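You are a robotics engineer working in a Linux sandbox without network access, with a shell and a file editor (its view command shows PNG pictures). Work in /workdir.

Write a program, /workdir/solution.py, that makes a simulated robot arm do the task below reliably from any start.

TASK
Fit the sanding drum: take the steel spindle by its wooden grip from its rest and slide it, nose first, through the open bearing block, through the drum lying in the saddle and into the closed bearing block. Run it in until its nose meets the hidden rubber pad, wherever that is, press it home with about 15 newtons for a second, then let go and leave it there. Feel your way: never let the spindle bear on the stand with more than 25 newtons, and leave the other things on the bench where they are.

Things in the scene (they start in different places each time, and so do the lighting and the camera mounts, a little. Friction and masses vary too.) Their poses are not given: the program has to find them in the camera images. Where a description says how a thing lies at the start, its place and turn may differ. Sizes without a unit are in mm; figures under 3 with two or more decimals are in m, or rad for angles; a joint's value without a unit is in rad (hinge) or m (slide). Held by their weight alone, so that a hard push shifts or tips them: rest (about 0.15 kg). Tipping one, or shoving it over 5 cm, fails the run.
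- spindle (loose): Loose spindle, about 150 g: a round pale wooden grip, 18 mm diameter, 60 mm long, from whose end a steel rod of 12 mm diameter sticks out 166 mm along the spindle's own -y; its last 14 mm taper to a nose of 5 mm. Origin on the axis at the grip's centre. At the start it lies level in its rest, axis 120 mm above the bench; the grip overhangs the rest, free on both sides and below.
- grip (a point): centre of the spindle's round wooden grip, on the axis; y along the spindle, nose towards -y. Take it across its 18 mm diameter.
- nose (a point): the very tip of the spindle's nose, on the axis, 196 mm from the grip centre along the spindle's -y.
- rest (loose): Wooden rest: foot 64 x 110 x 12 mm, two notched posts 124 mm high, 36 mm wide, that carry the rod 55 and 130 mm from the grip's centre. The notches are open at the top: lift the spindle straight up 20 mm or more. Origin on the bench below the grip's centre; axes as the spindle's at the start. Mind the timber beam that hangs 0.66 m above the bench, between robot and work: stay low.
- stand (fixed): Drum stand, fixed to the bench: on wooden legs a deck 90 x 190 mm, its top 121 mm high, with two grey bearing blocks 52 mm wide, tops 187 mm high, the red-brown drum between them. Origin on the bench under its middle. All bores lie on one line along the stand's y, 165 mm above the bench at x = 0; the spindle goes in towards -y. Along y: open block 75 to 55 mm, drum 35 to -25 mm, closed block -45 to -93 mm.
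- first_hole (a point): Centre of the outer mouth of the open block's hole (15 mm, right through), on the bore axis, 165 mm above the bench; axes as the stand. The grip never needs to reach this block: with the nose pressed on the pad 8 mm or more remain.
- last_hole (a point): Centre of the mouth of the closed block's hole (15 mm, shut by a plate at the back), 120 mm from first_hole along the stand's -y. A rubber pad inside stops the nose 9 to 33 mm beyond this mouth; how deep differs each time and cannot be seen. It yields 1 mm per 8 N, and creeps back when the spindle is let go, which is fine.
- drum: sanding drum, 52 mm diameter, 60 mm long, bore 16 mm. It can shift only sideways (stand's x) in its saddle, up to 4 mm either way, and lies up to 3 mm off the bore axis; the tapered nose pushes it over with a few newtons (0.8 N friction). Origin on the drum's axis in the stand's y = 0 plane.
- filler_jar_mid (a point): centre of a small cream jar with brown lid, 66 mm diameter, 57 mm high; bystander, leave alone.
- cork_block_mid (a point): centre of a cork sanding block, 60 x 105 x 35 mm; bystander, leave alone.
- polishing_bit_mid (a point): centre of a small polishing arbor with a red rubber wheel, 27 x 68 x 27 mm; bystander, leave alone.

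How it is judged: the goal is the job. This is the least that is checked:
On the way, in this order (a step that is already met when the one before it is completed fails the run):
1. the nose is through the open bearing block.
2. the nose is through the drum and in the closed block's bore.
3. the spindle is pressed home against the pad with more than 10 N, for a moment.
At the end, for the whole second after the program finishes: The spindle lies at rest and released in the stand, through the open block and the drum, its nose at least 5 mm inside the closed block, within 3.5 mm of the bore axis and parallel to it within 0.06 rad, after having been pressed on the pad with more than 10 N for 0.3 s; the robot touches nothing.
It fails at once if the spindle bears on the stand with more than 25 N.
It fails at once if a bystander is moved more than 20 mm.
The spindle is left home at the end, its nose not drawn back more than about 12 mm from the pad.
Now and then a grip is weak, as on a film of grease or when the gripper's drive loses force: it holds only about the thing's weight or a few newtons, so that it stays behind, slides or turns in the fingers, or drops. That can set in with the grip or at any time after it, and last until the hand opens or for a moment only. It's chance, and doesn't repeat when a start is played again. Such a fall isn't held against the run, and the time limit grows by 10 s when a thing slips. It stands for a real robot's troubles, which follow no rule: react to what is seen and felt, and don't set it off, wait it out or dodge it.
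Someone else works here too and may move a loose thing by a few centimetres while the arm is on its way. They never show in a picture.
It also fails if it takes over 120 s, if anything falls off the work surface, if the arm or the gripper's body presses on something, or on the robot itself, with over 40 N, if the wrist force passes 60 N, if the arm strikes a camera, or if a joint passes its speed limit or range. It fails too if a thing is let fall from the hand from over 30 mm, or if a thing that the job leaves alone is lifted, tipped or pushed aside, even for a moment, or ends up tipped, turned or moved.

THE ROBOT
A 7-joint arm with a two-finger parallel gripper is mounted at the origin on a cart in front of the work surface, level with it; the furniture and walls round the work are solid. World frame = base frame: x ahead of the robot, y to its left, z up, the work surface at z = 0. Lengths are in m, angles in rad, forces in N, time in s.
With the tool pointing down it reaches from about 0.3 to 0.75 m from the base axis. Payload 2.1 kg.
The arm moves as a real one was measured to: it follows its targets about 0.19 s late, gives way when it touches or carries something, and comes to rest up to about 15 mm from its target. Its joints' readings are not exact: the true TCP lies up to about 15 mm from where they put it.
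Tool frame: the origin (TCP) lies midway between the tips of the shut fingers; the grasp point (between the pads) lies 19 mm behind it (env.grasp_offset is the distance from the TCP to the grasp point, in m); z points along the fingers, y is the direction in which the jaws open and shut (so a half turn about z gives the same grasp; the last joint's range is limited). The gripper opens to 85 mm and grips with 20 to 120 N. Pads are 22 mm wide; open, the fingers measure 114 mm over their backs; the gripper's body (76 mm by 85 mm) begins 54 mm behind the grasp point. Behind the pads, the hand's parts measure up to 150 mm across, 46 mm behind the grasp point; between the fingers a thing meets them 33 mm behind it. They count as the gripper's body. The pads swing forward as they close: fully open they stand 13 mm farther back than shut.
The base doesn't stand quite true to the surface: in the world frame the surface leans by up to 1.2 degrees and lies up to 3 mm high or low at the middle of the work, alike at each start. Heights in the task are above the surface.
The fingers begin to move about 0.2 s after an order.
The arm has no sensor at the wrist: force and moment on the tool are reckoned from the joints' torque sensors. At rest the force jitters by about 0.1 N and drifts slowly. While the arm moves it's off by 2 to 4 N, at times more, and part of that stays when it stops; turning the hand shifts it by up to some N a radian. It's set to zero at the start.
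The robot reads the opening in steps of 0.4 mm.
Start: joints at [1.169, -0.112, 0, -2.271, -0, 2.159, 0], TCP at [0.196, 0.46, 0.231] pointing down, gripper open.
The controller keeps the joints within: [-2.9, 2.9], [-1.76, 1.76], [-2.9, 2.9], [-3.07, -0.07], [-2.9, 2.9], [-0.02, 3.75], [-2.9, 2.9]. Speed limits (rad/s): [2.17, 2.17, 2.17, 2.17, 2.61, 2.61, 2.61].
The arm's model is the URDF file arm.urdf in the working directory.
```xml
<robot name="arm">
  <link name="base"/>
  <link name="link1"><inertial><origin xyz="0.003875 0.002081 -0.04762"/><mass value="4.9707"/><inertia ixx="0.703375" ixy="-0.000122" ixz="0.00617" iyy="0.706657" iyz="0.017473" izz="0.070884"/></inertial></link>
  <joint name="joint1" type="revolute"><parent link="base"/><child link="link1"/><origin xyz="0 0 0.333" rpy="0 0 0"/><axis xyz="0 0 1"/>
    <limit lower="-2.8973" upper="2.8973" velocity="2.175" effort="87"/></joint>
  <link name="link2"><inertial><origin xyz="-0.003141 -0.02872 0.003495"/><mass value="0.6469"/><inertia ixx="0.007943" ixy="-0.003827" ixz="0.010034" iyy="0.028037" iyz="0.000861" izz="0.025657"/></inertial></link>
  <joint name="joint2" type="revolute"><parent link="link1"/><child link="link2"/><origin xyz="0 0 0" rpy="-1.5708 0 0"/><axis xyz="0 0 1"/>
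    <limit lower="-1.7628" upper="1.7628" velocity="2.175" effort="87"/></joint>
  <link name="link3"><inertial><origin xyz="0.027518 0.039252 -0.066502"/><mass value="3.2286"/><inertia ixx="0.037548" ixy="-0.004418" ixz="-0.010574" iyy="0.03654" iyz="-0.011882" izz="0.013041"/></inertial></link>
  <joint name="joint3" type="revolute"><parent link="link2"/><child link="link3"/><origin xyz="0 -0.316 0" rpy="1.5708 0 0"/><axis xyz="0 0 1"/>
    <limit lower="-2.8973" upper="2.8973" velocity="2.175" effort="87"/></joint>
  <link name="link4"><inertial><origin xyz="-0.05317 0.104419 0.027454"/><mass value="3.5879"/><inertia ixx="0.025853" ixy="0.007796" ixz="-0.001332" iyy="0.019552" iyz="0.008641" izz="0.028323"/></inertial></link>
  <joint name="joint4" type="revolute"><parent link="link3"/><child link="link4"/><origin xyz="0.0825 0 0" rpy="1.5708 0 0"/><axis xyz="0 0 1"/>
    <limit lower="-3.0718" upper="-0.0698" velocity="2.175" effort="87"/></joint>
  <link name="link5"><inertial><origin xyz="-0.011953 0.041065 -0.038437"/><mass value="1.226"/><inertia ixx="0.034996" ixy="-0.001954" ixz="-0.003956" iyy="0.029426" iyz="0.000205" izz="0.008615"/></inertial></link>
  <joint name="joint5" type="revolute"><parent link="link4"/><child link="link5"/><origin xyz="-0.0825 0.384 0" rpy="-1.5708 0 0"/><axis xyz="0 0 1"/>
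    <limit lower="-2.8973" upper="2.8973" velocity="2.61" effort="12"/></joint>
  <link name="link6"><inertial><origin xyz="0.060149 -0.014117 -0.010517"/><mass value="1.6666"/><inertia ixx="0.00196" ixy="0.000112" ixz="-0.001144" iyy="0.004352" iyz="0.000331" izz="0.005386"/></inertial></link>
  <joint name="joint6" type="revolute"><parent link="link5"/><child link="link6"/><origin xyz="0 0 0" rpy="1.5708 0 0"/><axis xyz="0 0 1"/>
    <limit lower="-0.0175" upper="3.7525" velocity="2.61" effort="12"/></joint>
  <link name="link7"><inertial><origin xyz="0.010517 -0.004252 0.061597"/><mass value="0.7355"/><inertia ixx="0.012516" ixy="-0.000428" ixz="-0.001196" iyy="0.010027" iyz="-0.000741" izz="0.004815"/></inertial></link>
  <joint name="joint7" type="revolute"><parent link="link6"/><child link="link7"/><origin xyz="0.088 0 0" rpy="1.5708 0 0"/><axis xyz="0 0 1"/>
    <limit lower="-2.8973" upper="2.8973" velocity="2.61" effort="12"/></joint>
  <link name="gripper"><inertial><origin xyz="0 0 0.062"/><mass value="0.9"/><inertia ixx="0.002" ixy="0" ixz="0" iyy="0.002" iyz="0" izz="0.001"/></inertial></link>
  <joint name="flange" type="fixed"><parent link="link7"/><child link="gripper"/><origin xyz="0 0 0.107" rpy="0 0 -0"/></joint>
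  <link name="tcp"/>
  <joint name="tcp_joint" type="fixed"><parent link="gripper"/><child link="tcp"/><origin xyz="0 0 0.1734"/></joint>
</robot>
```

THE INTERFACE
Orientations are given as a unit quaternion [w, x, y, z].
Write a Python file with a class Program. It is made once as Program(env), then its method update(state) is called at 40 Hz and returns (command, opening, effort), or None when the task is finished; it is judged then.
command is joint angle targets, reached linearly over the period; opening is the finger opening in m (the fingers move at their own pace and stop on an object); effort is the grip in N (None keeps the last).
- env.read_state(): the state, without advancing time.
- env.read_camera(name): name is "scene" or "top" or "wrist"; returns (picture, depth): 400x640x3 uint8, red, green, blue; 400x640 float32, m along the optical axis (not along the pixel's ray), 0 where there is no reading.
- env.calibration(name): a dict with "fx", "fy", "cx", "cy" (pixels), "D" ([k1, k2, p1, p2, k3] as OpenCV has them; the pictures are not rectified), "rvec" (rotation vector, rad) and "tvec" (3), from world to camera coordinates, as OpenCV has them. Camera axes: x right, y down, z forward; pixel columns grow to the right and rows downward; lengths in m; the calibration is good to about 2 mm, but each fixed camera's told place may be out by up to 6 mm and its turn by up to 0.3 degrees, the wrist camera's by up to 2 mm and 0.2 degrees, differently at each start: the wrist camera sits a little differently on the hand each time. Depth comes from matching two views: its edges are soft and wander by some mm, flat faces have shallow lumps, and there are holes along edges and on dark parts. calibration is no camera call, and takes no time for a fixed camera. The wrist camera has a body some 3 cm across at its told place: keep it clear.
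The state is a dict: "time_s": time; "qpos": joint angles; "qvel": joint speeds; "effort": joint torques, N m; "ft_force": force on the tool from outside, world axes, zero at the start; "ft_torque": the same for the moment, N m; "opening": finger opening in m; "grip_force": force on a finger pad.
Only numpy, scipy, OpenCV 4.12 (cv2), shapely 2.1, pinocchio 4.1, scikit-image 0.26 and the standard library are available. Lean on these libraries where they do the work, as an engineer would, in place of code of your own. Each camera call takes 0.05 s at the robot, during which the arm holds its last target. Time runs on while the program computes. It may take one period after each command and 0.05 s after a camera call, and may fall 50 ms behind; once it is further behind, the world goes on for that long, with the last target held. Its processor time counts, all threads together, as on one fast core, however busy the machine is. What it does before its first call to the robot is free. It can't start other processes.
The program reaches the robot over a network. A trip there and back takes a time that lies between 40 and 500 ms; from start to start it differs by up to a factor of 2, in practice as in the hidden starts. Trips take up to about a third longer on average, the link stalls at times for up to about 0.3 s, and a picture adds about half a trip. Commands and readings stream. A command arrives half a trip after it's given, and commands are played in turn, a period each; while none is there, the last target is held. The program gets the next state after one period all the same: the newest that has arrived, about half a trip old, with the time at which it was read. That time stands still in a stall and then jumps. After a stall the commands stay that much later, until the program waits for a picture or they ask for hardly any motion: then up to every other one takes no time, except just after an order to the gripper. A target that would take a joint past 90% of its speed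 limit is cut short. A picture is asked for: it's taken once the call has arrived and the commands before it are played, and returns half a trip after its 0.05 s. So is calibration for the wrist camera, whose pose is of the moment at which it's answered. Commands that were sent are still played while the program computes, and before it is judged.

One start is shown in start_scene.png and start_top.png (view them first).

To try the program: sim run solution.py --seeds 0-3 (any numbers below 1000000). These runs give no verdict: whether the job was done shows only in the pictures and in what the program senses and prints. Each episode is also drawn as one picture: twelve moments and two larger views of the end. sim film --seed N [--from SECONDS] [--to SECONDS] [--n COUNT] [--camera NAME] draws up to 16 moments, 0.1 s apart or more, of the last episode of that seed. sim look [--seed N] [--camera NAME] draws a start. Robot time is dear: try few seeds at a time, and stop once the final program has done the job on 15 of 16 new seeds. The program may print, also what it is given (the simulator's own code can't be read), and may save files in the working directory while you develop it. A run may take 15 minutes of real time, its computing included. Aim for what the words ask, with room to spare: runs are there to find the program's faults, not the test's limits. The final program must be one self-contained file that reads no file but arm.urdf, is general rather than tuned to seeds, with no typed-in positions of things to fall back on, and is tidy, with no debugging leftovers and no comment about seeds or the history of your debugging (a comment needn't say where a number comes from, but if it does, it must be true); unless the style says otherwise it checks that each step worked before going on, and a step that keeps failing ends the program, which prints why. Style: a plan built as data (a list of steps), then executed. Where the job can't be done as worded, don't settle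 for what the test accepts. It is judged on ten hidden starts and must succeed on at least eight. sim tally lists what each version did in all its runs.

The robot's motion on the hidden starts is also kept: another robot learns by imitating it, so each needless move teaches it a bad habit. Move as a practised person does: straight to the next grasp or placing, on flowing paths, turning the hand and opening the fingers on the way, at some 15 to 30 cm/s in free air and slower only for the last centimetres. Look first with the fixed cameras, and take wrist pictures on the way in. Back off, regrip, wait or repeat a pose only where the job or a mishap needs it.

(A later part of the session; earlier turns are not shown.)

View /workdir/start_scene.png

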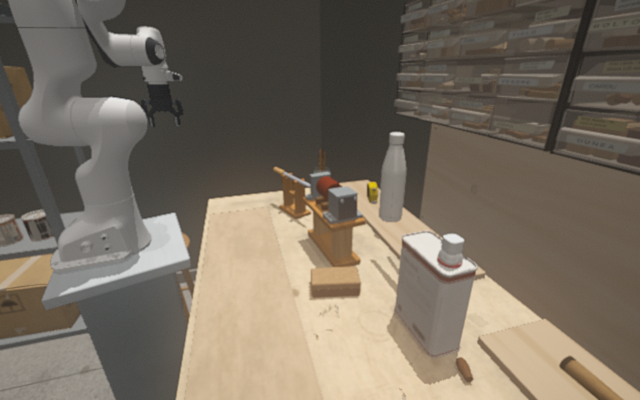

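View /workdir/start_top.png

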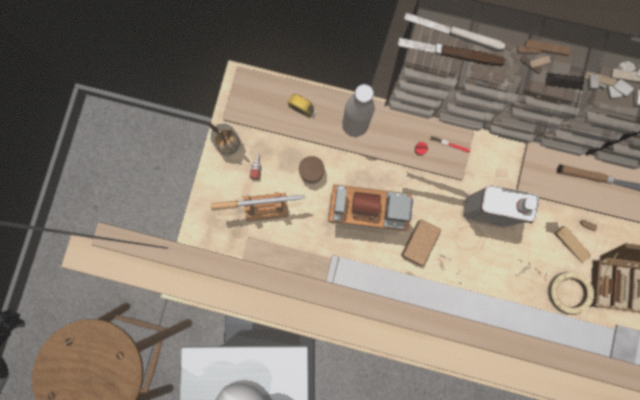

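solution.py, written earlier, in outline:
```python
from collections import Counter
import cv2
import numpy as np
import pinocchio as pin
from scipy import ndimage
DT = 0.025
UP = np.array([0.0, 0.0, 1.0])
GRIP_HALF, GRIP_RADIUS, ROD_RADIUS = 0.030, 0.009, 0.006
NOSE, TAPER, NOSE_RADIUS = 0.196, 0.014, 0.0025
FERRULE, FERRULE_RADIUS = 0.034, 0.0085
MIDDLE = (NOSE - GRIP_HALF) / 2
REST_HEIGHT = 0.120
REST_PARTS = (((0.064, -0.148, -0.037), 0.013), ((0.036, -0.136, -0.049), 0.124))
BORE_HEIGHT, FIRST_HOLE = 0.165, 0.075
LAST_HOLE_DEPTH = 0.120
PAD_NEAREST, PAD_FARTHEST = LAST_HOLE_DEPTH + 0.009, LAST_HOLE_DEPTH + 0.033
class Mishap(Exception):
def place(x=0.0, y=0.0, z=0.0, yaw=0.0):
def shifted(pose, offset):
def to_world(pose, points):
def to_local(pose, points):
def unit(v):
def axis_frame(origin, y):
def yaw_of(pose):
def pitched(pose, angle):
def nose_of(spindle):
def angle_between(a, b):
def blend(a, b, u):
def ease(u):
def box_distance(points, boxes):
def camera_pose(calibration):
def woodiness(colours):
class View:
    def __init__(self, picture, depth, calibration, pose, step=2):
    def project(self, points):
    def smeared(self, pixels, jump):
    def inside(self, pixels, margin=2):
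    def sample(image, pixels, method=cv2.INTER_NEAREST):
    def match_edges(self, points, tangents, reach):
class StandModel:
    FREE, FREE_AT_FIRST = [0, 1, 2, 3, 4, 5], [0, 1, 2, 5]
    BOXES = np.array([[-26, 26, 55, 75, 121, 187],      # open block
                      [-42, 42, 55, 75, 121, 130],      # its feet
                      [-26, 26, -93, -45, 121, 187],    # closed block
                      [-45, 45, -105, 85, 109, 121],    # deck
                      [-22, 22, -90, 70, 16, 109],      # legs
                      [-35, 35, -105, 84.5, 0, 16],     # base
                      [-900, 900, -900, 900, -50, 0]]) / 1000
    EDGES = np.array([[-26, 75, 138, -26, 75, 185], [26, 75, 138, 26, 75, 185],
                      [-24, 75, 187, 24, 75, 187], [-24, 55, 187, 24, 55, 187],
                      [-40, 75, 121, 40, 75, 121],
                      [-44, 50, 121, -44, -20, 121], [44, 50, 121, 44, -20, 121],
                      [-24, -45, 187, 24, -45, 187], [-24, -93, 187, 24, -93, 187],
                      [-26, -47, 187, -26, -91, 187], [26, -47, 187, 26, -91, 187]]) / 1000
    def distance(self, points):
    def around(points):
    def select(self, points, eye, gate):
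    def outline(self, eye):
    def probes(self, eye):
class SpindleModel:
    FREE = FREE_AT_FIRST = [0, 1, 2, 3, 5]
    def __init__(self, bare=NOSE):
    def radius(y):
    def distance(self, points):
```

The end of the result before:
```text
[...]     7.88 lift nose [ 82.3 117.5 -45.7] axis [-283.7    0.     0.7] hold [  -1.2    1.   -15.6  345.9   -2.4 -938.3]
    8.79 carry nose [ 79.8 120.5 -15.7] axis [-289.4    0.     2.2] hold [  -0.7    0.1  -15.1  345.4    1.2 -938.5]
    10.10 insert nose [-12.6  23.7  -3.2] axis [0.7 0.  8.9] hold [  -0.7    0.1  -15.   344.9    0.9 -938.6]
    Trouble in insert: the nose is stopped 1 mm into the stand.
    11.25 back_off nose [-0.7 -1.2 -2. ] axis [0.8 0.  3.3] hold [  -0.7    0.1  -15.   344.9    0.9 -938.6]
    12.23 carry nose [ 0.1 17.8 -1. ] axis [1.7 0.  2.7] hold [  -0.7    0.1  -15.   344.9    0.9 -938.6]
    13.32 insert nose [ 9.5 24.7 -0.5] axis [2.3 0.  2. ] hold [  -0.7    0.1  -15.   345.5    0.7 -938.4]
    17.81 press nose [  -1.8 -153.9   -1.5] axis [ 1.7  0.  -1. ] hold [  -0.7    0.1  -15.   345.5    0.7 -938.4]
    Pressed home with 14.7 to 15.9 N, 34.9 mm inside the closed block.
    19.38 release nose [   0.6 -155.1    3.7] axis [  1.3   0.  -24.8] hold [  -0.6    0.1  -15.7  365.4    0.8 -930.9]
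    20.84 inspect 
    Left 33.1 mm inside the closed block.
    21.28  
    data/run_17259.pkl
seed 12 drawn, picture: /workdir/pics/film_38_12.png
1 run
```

```bash
cd /workdir && sim run solution.py --seeds 100-103 | cut -c1-220; sim tally | tail -2
```

```text
seed 100: ran (16.84 s, 0.51 s of it while the program computed)
  peaks (forces smoothed over 0.04 s; joint_speed as a share of its limit): {'wrist_N': 15.99, 'joint_speed': 0.31}
  printed:
    Pressed home with 13.3 to 14.9 N, 31.4 mm inside the closed block.
    Left 28.5 mm inside the closed block.
seed 101: ran (17.3 s, 0.55 s of it while the program computed)
  peaks (forces smoothed over 0.04 s; joint_speed as a share of its limit): {'wrist_N': 17.08, 'joint_speed': 0.37}
  printed:
    Pressed home with 17.3 to 15.8 N, 31.5 mm inside the closed block.
    Left 28.6 mm inside the closed block.
seed 102: ran (15.67 s, 0.41 s of it while the program computed)
  peaks (forces smoothed over 0.04 s; joint_speed as a share of its limit): {'wrist_N': 15.81, 'joint_speed': 0.34}
  printed:
    Pressed home with 14.6 to 15.3 N, 26.2 mm inside the closed block.
    Left 24.3 mm inside the closed block.
seed 103: ran (16.56 s, 0.56 s of it while the program computed)
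  peaks (forces smoothed over 0.04 s; joint_speed as a share of its limit): {'wrist_N': 16.19, 'joint_speed': 0.63}
  printed:
    Pressed home with 13.2 to 15.0 N, 20.0 mm inside the closed block.
    Left 17.8 mm inside the closed block.
seed 100 drawn, picture: /workdir/pics/film_42_100.png
seed 101 drawn, picture: /workdir/pics/film_42_101.png
seed 102 drawn, picture: /workdir/pics/film_42_102.png
seed 103 drawn, picture: /workdir/pics/film_42_103.png
4 run
version 20, dev/faulty.py: 1 runs, on seeds 12; peak wrist force 16 N, highest fall 0 mm, largest shift of a thing to be left alone 0 mm
version 21, solution.py as it stands: 4 runs, on seeds 100-103; peak wrist force 17 N, highest fall 1 mm, largest shift of a thing to be left alone 1 mm
```

View /workdir/pics/film_42_103.png

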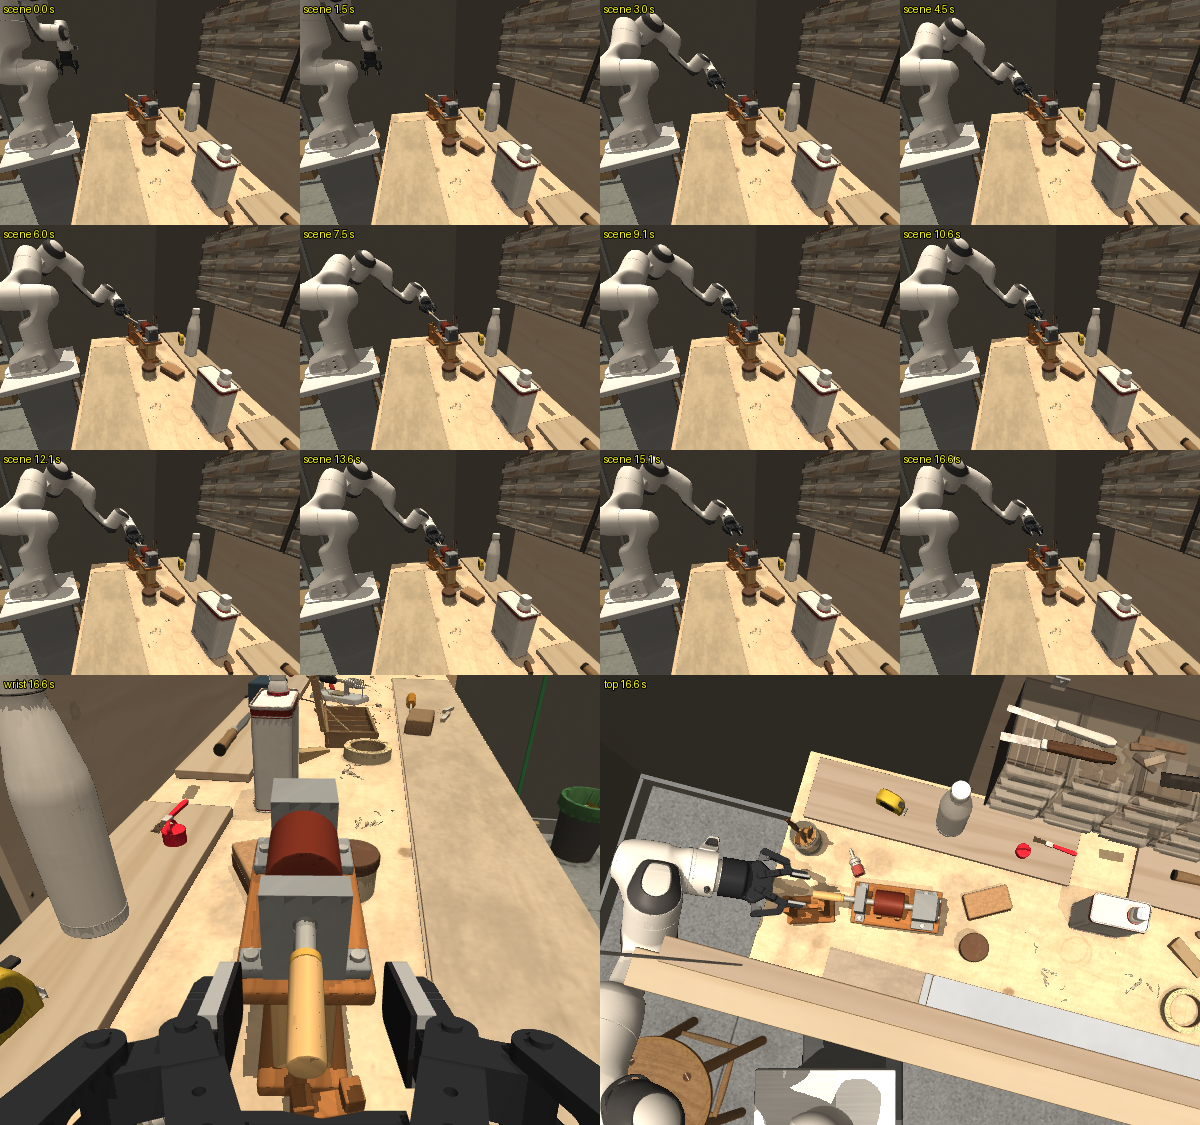

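```bash
cd /workdir && sim run solution.py --seeds 104-107 | cut -c1-220; sim tally | tail -1
```

```text
seed 104: ran (15.77 s, 0.54 s of it while the program computed)
  peaks (forces smoothed over 0.04 s; joint_speed as a share of its limit): {'wrist_N': 14.8, 'joint_speed': 0.35}
  printed:
    Pressed home with 15.7 to 15.9 N, 23.6 mm inside the closed block.
    Left 20.8 mm inside the closed block.
seed 105: ran (17.78 s, 0.49 s of it while the program computed)
  peaks (forces smoothed over 0.04 s; joint_speed as a share of its limit): {'wrist_N': 16.15, 'joint_speed': 0.43}
  printed:
    Pressed home with 15.8 to 15.9 N, 33.9 mm inside the closed block.
    Left 31.7 mm inside the closed block.
seed 106: ran (18.09 s, 0.5 s of it while the program computed)
  peaks (forces smoothed over 0.04 s; joint_speed as a share of its limit): {'wrist_N': 15.36, 'joint_speed': 0.69}
  printed:
    Pressed home with 15.5 to 16.1 N, 33.2 mm inside the closed block.
    Left 30.6 mm inside the closed block.
seed 107: ran (15.93 s, 0.51 s of it while the program computed)
  peaks (forces smoothed over 0.04 s; joint_speed as a share of its limit): {'wrist_N': 15.88, 'joint_speed': 0.37}
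  printed:
    Pressed home with 13.7 to 15.0 N, 17.4 mm inside the closed block.
    Left 15.8 mm inside the closed block.
seed 104 drawn, picture: /workdir/pics/film_46_104.png
seed 105 drawn, picture: /workdir/pics/film_46_105.png
seed 106 drawn, picture: /workdir/pics/film_46_106.png
seed 107 drawn, picture: /workdir/pics/film_46_107.png
4 run
version 21, solution.py as it stands: 8 runs, on seeds 100-107; peak wrist force 17 N, highest fall 1 mm, largest shift of a thing to be left alone 1 mm
```

```bash
cd /workdir && cat > dev/t9.py <<'E'
import sys; sys.path.insert(0,'.')
from solution import *
np.set_printoptions(precision=2,suppress=True,linewidth=200)
class Env: grasp_offset=.0187
lim=np.array([2.17]*4+[2.61]*3)
j=Job(Env()); j.stand=place(.47,-.2,0,0); j.state=dict(ft_force=np.zeros(3))
for x in (.40,.47,.54,.60):
  for y in (0,.09,.18):
    row=[]
    for yaw in (-.45,-.2,.1,.4,.8):
      j.arm=Arm(); j.arm.q=np.array([1.169,-.112,0,-2.271,0,2.159,0]); sp=place(x,y,.12,yaw)
      g=j.hand_pose(sp,PITCH); h=shifted(g,.055*UP+.035*sp.rotation[:,1])
      try:
        Q=[];T=[]
        for t in j.move(h,elbow=ELBOW): Q.append(j.arm.q);T.append(t)
        for t in j.move(g): Q.append(j.arm.q);T.append(t)
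        v=np.abs(np.diff(Q,axis=0))/DT/lim; row.append('%.2f j%d q5 %.1f q6 %.1f q7 %.1f'%(v.max(),v.max(0).argmax()+1,*Q[-1][4:]))
      except Mishap as e: row.append('FAIL')
    print(x,y,' | '.join(row))
E
python dev/t9.py
```

```text
0.4 0 0.36 j2 q5 -0.3 q6 1.7 q7 -0.7 | 0.30 j2 q5 -0.5 q6 1.8 q7 -0.6 | 0.26 j6 q5 -0.8 q6 2.0 q7 -0.5 | 0.38 j2 q5 -1.1 q6 2.0 q7 -0.4 | 0.64 j2 q5 -1.7 q6 2.0 q7 -0.2
0.4 0.09 0.42 j2 q5 -0.1 q6 1.5 q7 -0.7 | 0.37 j2 q5 -0.3 q6 1.7 q7 -0.7 | 0.29 j6 q5 -0.5 q6 1.9 q7 -0.6 | 0.27 j6 q5 -0.9 q6 2.0 q7 -0.5 | 0.48 j2 q5 -1.4 q6 2.1 q7 -0.3
0.4 0.18 0.53 j2 q5 0.0 q6 1.3 q7 -0.7 | 0.47 j2 q5 -0.1 q6 1.5 q7 -0.8 | 0.38 j2 q5 -0.4 q6 1.7 q7 -0.7 | 0.31 j6 q5 -0.6 q6 1.9 q7 -0.7 | 0.33 j2 q5 -1.1 q6 2.1 q7 -0.5
0.47 0 0.38 j2 q5 -0.2 q6 1.6 q7 -0.8 | 0.33 j2 q5 -0.4 q6 1.8 q7 -0.8 | 0.26 j2 q5 -0.7 q6 2.0 q7 -0.7 | 0.32 j2 q5 -1.1 q6 2.1 q7 -0.5 | 0.57 j2 q5 -1.8 q6 2.2 q7 -0.3
0.47 0.09 0.44 j2 q5 -0.1 q6 1.4 q7 -0.8 | 0.38 j2 q5 -0.3 q6 1.6 q7 -0.8 | 0.31 j2 q5 -0.5 q6 1.9 q7 -0.7 | 0.25 j6 q5 -0.9 q6 2.1 q7 -0.6 | 0.43 j2 q5 -1.5 q6 2.2 q7 -0.4
0.47 0.18 0.54 j2 q5 0.0 q6 1.2 q7 -0.8 | 0.46 j2 q5 -0.1 q6 1.4 q7 -0.9 | 0.38 j2 q5 -0.4 q6 1.7 q7 -0.8 | 0.30 j6 q5 -0.6 q6 2.0 q7 -0.7 | 0.33 j5 q5 -1.2 q6 2.2 q7 -0.5
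0.54 0 0.40 j2 q5 -0.2 q6 1.5 q7 -0.9 | 0.35 j2 q5 -0.4 q6 1.8 q7 -0.9 | 0.29 j2 q5 -0.7 q6 2.0 q7 -0.8 | 0.27 j2 q5 -1.1 q6 2.2 q7 -0.6 | 0.46 j2 q5 -1.8 q6 2.3 q7 -0.3
0.54 0.09 0.47 j4 q5 -0.1 q6 1.3 q7 -0.9 | 0.39 j2 q5 -0.2 q6 1.6 q7 -0.9 | 0.32 j2 q5 -0.5 q6 1.9 q7 -0.9 | 0.25 j2 q5 -0.8 q6 2.1 q7 -0.7 | 0.38 j5 q5 -1.5 q6 2.3 q7 -0.4
0.54 0.18 FAIL | 0.48 j2 q5 -0.1 q6 1.4 q7 -0.9 | 0.38 j2 q5 -0.3 q6 1.7 q7 -0.9 | 0.30 j2 q5 -0.6 q6 2.0 q7 -0.8 | 0.32 j5 q5 -1.2 q6 2.3 q7 -0.6
0.6 0 0.55 j4 q5 -0.2 q6 1.4 q7 -1.0 | 0.36 j2 q5 -0.3 q6 1.7 q7 -1.0 | 0.30 j2 q5 -0.6 q6 2.0 q7 -0.9 | 0.25 j2 q5 -1.0 q6 2.3 q7 -0.7 | 0.38 j2 q5 -1.7 q6 2.4 q7 -0.4
0.6 0.09 FAIL | 0.41 j2 q5 -0.2 q6 1.5 q7 -1.0 | 0.33 j2 q5 -0.4 q6 1.9 q7 -1.0 | 0.27 j2 q5 -0.8 q6 2.2 q7 -0.8 | 0.34 j5 q5 -1.4 q6 2.4 q7 -0.5
0.6 0.18 FAIL | FAIL | 0.38 j2 q5 -0.3 q6 1.7 q7 -1.0 | 0.30 j2 q5 -0.6 q6 2.0 q7 -0.9 | 0.27 j5 q5 -1.1 q6 2.3 q7 -0.7
```

View /workdir/pics/film_46_106.png

```bash
cd /workdir && cat > dev/t9.py <<'E'
import sys; sys.path.insert(0,'.')
from solution import *
np.set_printoptions(precision=2,suppress=True,linewidth=200)
class Env: grasp_offset=.0187
lim=np.array([2.17]*4+[2.61]*3)
j=Job(Env()); j.stand=place(.47,-.2,0,0); j.state=dict(ft_force=np.zeros(3))
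for r in (.55,.58,.61,.64):
  for az in (0,.2,.4):
    row=[]
    for yaw in (-.5,-.42,-.35,-.2):
      j.arm=Arm(); j.arm.q=np.array([1.169,-.112,0,-2.271,0,2.159,0]); sp=place(r*np.cos(az),r*np.sin(az),.12,yaw+az)
      g=j.hand_pose(sp,PITCH); h=shifted(g,.055*UP+.035*sp.rotation[:,1])
      try:
        Q=[];T=[]
        for t in j.move(h,elbow=ELBOW): Q.append(j.arm.q);T.append(t)
        q4=Q[-1][3]
        for t in j.move(g): Q.append(j.arm.q);T.append(t)
        v=np.abs(np.diff(Q,axis=0))/DT/lim; vt=np.abs(np.diff(T,axis=0))/DT/lim; row.append('%.2f j%d (%.2f) q4 %.2f'%(v.max(),v.max(0).argmax()+1,vt.max(),q4))
      except Mishap as e: row.append('FAIL                  ')
    print(r,az,' | '.join(row))
E
python dev/t9.py
```

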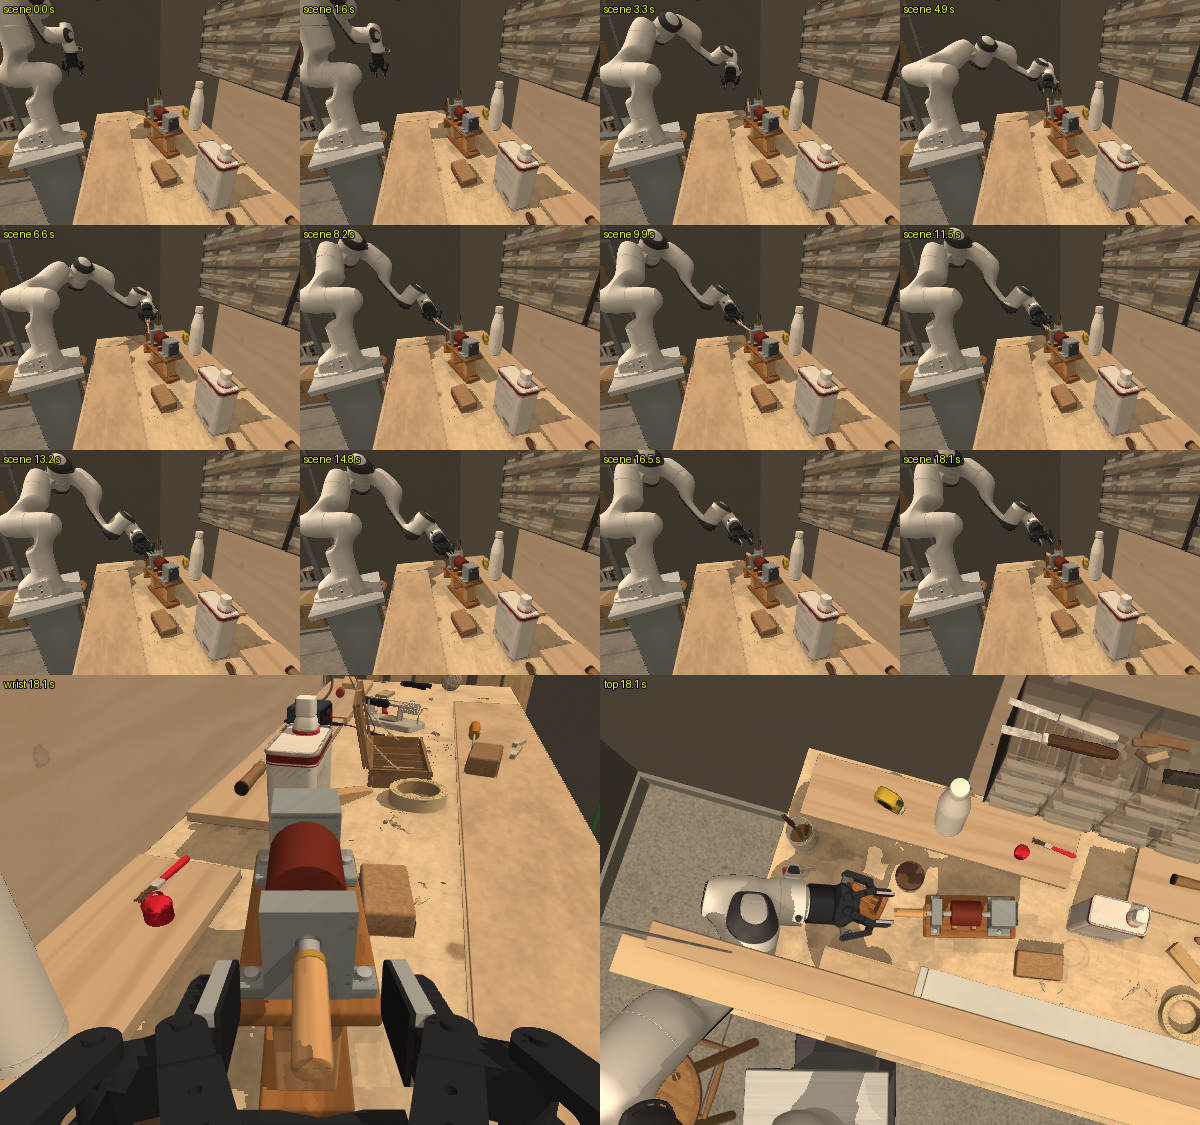

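```text
0.55 0 0.42 j2 (0.70) q4 -1.20 | 0.40 j2 (0.54) q4 -1.33 | 0.38 j2 (0.42) q4 -1.43 | 0.35 j2 (0.37) q4 -1.64
0.55 0.2 0.43 j2 (0.70) q4 -1.20 | 0.41 j2 (0.54) q4 -1.33 | 0.39 j2 (0.41) q4 -1.43 | 0.35 j2 (0.38) q4 -1.64
0.55 0.4 0.47 j2 (0.70) q4 -1.20 | 0.45 j2 (0.54) q4 -1.33 | 0.42 j2 (0.46) q4 -1.43 | 0.38 j2 (0.45) q4 -1.64
0.58 0 0.51 j4 (0.83) q4 -0.94 | 0.41 j2 (0.71) q4 -1.12 | 0.39 j2 (0.55) q4 -1.26 | 0.35 j2 (0.39) q4 -1.50
0.58 0.2 0.47 j4 (0.83) q4 -0.94 | 0.42 j2 (0.71) q4 -1.12 | 0.40 j2 (0.55) q4 -1.26 | 0.36 j2 (0.38) q4 -1.50
0.58 0.4 0.50 j2 (0.83) q4 -0.94 | 0.46 j2 (0.70) q4 -1.12 | 0.43 j2 (0.53) q4 -1.26 | 0.39 j2 (0.45) q4 -1.50
0.61 0 FAIL                   | 0.56 j4 (0.94) q4 -0.82 | 0.43 j4 (0.73) q4 -1.03 | 0.36 j2 (0.39) q4 -1.34
0.61 0.2 FAIL                   | 0.53 j4 (0.94) q4 -0.82 | 0.42 j2 (0.73) q4 -1.03 | 0.37 j2 (0.37) q4 -1.34
0.61 0.4 FAIL                   | 0.51 j4 (0.93) q4 -0.82 | 0.45 j2 (0.72) q4 -1.03 | 0.39 j2 (0.47) q4 -1.34
0.64 0 FAIL                   | FAIL                   | 0.71 j4 (1.56) q4 -0.58 | 0.37 j2 (0.47) q4 -1.14
0.64 0.2 FAIL                   | FAIL                   | 0.66 j4 (1.56) q4 -0.58 | 0.38 j2 (0.47) q4 -1.14
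0.64 0.4 FAIL                   | FAIL                   | 0.63 j4 (1.56) q4 -0.58 | 0.40 j2 (0.49) q4 -1.14
```

```bash
cd /workdir && cat > dev/t9.py <<'E'
import sys,pickle; sys.path.insert(0,'.')
from solution import *
np.set_printoptions(precision=2,suppress=True,linewidth=200)
class Env: grasp_offset=.0187
lim=np.array([2.17]*4+[2.61]*3)
j=Job(Env()); j.stand=place(.47,-.2,0,0); j.state=dict(ft_force=np.zeros(3))
p=pickle.load(open('data/run_14314.pkl','rb'))['pics'][0]; mount=pin.SE3(p['hand']).inverse()*pin.SE3(p['pose']); lens=p['lens']
for deg in (70,65,60,55,50,45):
    sp=j.on_axis(-STANDOFF); H=j.hand_pose(sp,np.radians(deg)); _,d,a=to_local(H*mount,to_world(j.stand,[0,FIRST_HOLE,BORE_HEIGHT]))
    sp=place(.5,0,.12); g=j.hand_pose(sp,np.radians(deg)); h=shifted(g,.055*UP+.035*sp.rotation[:,1]); _,d2,a2=to_local(h*mount,nose_of(sp))
    print(deg,'hole row',d/a*lens['fy']+lens['cy'],'nose row at hover',d2/a2*lens['fy']+lens['cy'])
az=.2
for r in (.55,.58,.61,.64):
  for yaw in (-.55,-.45,-.35,-.2):
    row=[]
    for deg in (70,60,50,45):
      j.arm=Arm(); j.arm.q=np.array([1.169,-.112,0,-2.271,0,2.159,0]); sp=place(r*np.cos(az),r*np.sin(az),.12,yaw+az)
      g=j.hand_pose(sp,np.radians(deg)); h=shifted(g,.055*UP+.035*sp.rotation[:,1])
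      D=np.linalg.norm(to_world(h,[0,0,-.2804])-[0,0,.333])
      try:
        Q=[];T=[]
        for t in j.move(h,elbow=ELBOW): Q.append(j.arm.q);T.append(t)
        q4=Q[-1][3]
        for t in j.move(g): Q.append(j.arm.q);T.append(t)
        vt=np.abs(np.diff(T,axis=0))/DT/lim; row.append('D %.3f (%.2f) q4 %.2f'%(D,vt.max(),q4))
      except Mishap as e: row.append('D %.3f FAIL           '%D)
    print(r,yaw,' | '.join(row))
E
python dev/t9.py; cat dev/gap.py
```

```text
70 hole row 60.128615673582544 nose row at hover 121.92222671529741
65 hole row 32.91536625673328 nose row at hover 96.38011454990999
60 hole row 4.261223708699134 nose row at hover 69.97993424656505
55 hole row -26.190456371647002 nose row at hover 42.46748620373123
50 hole row -58.881885565155414 nose row at hover 13.543068127606432
45 hole row -94.374046772409 nose row at hover -17.155305447899934
0.55 -0.55 D 0.744 (0.74) q4 -1.10 | D 0.726 (0.68) q4 -1.28 | D 0.706 (0.66) q4 -1.44 | D 0.695 (0.63) q4 -1.52
0.55 -0.45 D 0.725 (0.57) q4 -1.28 | D 0.708 (0.54) q4 -1.42 | D 0.690 (0.47) q4 -1.55 | D 0.679 (0.46) q4 -1.61
0.55 -0.35 D 0.705 (0.41) q4 -1.43 | D 0.689 (0.41) q4 -1.54 | D 0.672 (0.38) q4 -1.65 | D 0.662 (0.38) q4 -1.71
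0.55 -0.2 D 0.672 (0.38) q4 -1.64 | D 0.658 (0.36) q4 -1.72 | D 0.643 (0.36) q4 -1.80 | D 0.635 (0.35) q4 -1.84
0.58 -0.55 D 0.772 (1.02) q4 -0.78 | D 0.755 (0.80) q4 -1.05 | D 0.735 (0.70) q4 -1.25 | D 0.724 (0.68) q4 -1.34
0.58 -0.45 D 0.753 (0.74) q4 -1.06 | D 0.737 (0.69) q4 -1.23 | D 0.718 (0.64) q4 -1.39 | D 0.708 (0.57) q4 -1.46
0.58 -0.35 D 0.733 (0.55) q4 -1.26 | D 0.717 (0.47) q4 -1.38 | D 0.700 (0.44) q4 -1.51 | D 0.691 (0.44) q4 -1.57
0.58 -0.2 D 0.699 (0.38) q4 -1.50 | D 0.685 (0.38) q4 -1.59 | D 0.671 (0.37) q4 -1.68 | D 0.663 (0.34) q4 -1.72
0.61 -0.55 D 0.801 FAIL            | D 0.784 (1.62) q4 -0.62 | D 0.764 (0.84) q4 -1.01 | D 0.753 (0.77) q4 -1.13
0.61 -0.45 D 0.781 (1.19) q4 -0.68 | D 0.765 (0.82) q4 -0.98 | D 0.747 (0.71) q4 -1.19 | D 0.737 (0.69) q4 -1.28
0.61 -0.35 D 0.760 (0.73) q4 -1.03 | D 0.745 (0.68) q4 -1.19 | D 0.728 (0.56) q4 -1.34 | D 0.719 (0.52) q4 -1.41
0.61 -0.2 D 0.727 (0.37) q4 -1.34 | D 0.713 (0.37) q4 -1.44 | D 0.699 (0.37) q4 -1.54 | D 0.691 (0.35) q4 -1.58
0.64 -0.55 D 0.829 FAIL            | D 0.812 FAIL            | D 0.793 FAIL            | D 0.782 (1.08) q4 -0.81
0.64 -0.45 D 0.809 FAIL            | D 0.794 FAIL            | D 0.776 (0.91) q4 -0.91 | D 0.766 (0.80) q4 -1.04
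0.64 -0.35 D 0.788 (1.56) q4 -0.58 | D 0.774 (0.82) q4 -0.93 | D 0.757 (0.71) q4 -1.13 | D 0.748 (0.69) q4 -1.21
0.64 -0.2 D 0.754 (0.47) q4 -1.14 | D 0.741 (0.44) q4 -1.26 | D 0.727 (0.42) q4 -1.37 | D 0.720 (0.42) q4 -1.42
import sys,pickle,glob
src=open('dev/beam.py').read(); exec(src.split('def ik3')[0]); np.set_printoptions(precision=2)
for k in sys.argv[1:]:
    L=pickle.load(open(k,'rb'))['log']; g=np.array([gap(l['st']['qpos']) for l in L]); i=g.argmin(); F=np.array([np.linalg.norm(l['st']['ft_force']) for l in L]); j=F.argmax()
    print(k,'gap %.0f at %.1f %s'%(g[i]*1e3,L[i]['st']['time_s'],L[i]['tag']),L[i]['st']['qpos'],'| F',L[j]['st']['ft_force'],L[j]['st']['time_s'],'gap %.0f'%(g[j]*1e3))
    if len(sys.argv)==2:
        for l,x in list(zip(L,g))[::6]:
            if 18<l['st']['time_s']<24: print('%.2f'%l['st']['time_s'],l['st']['qpos'],l['st']['ft_force'],l['st']['ft_torque'],'%.0f'%(x*1e3))
```

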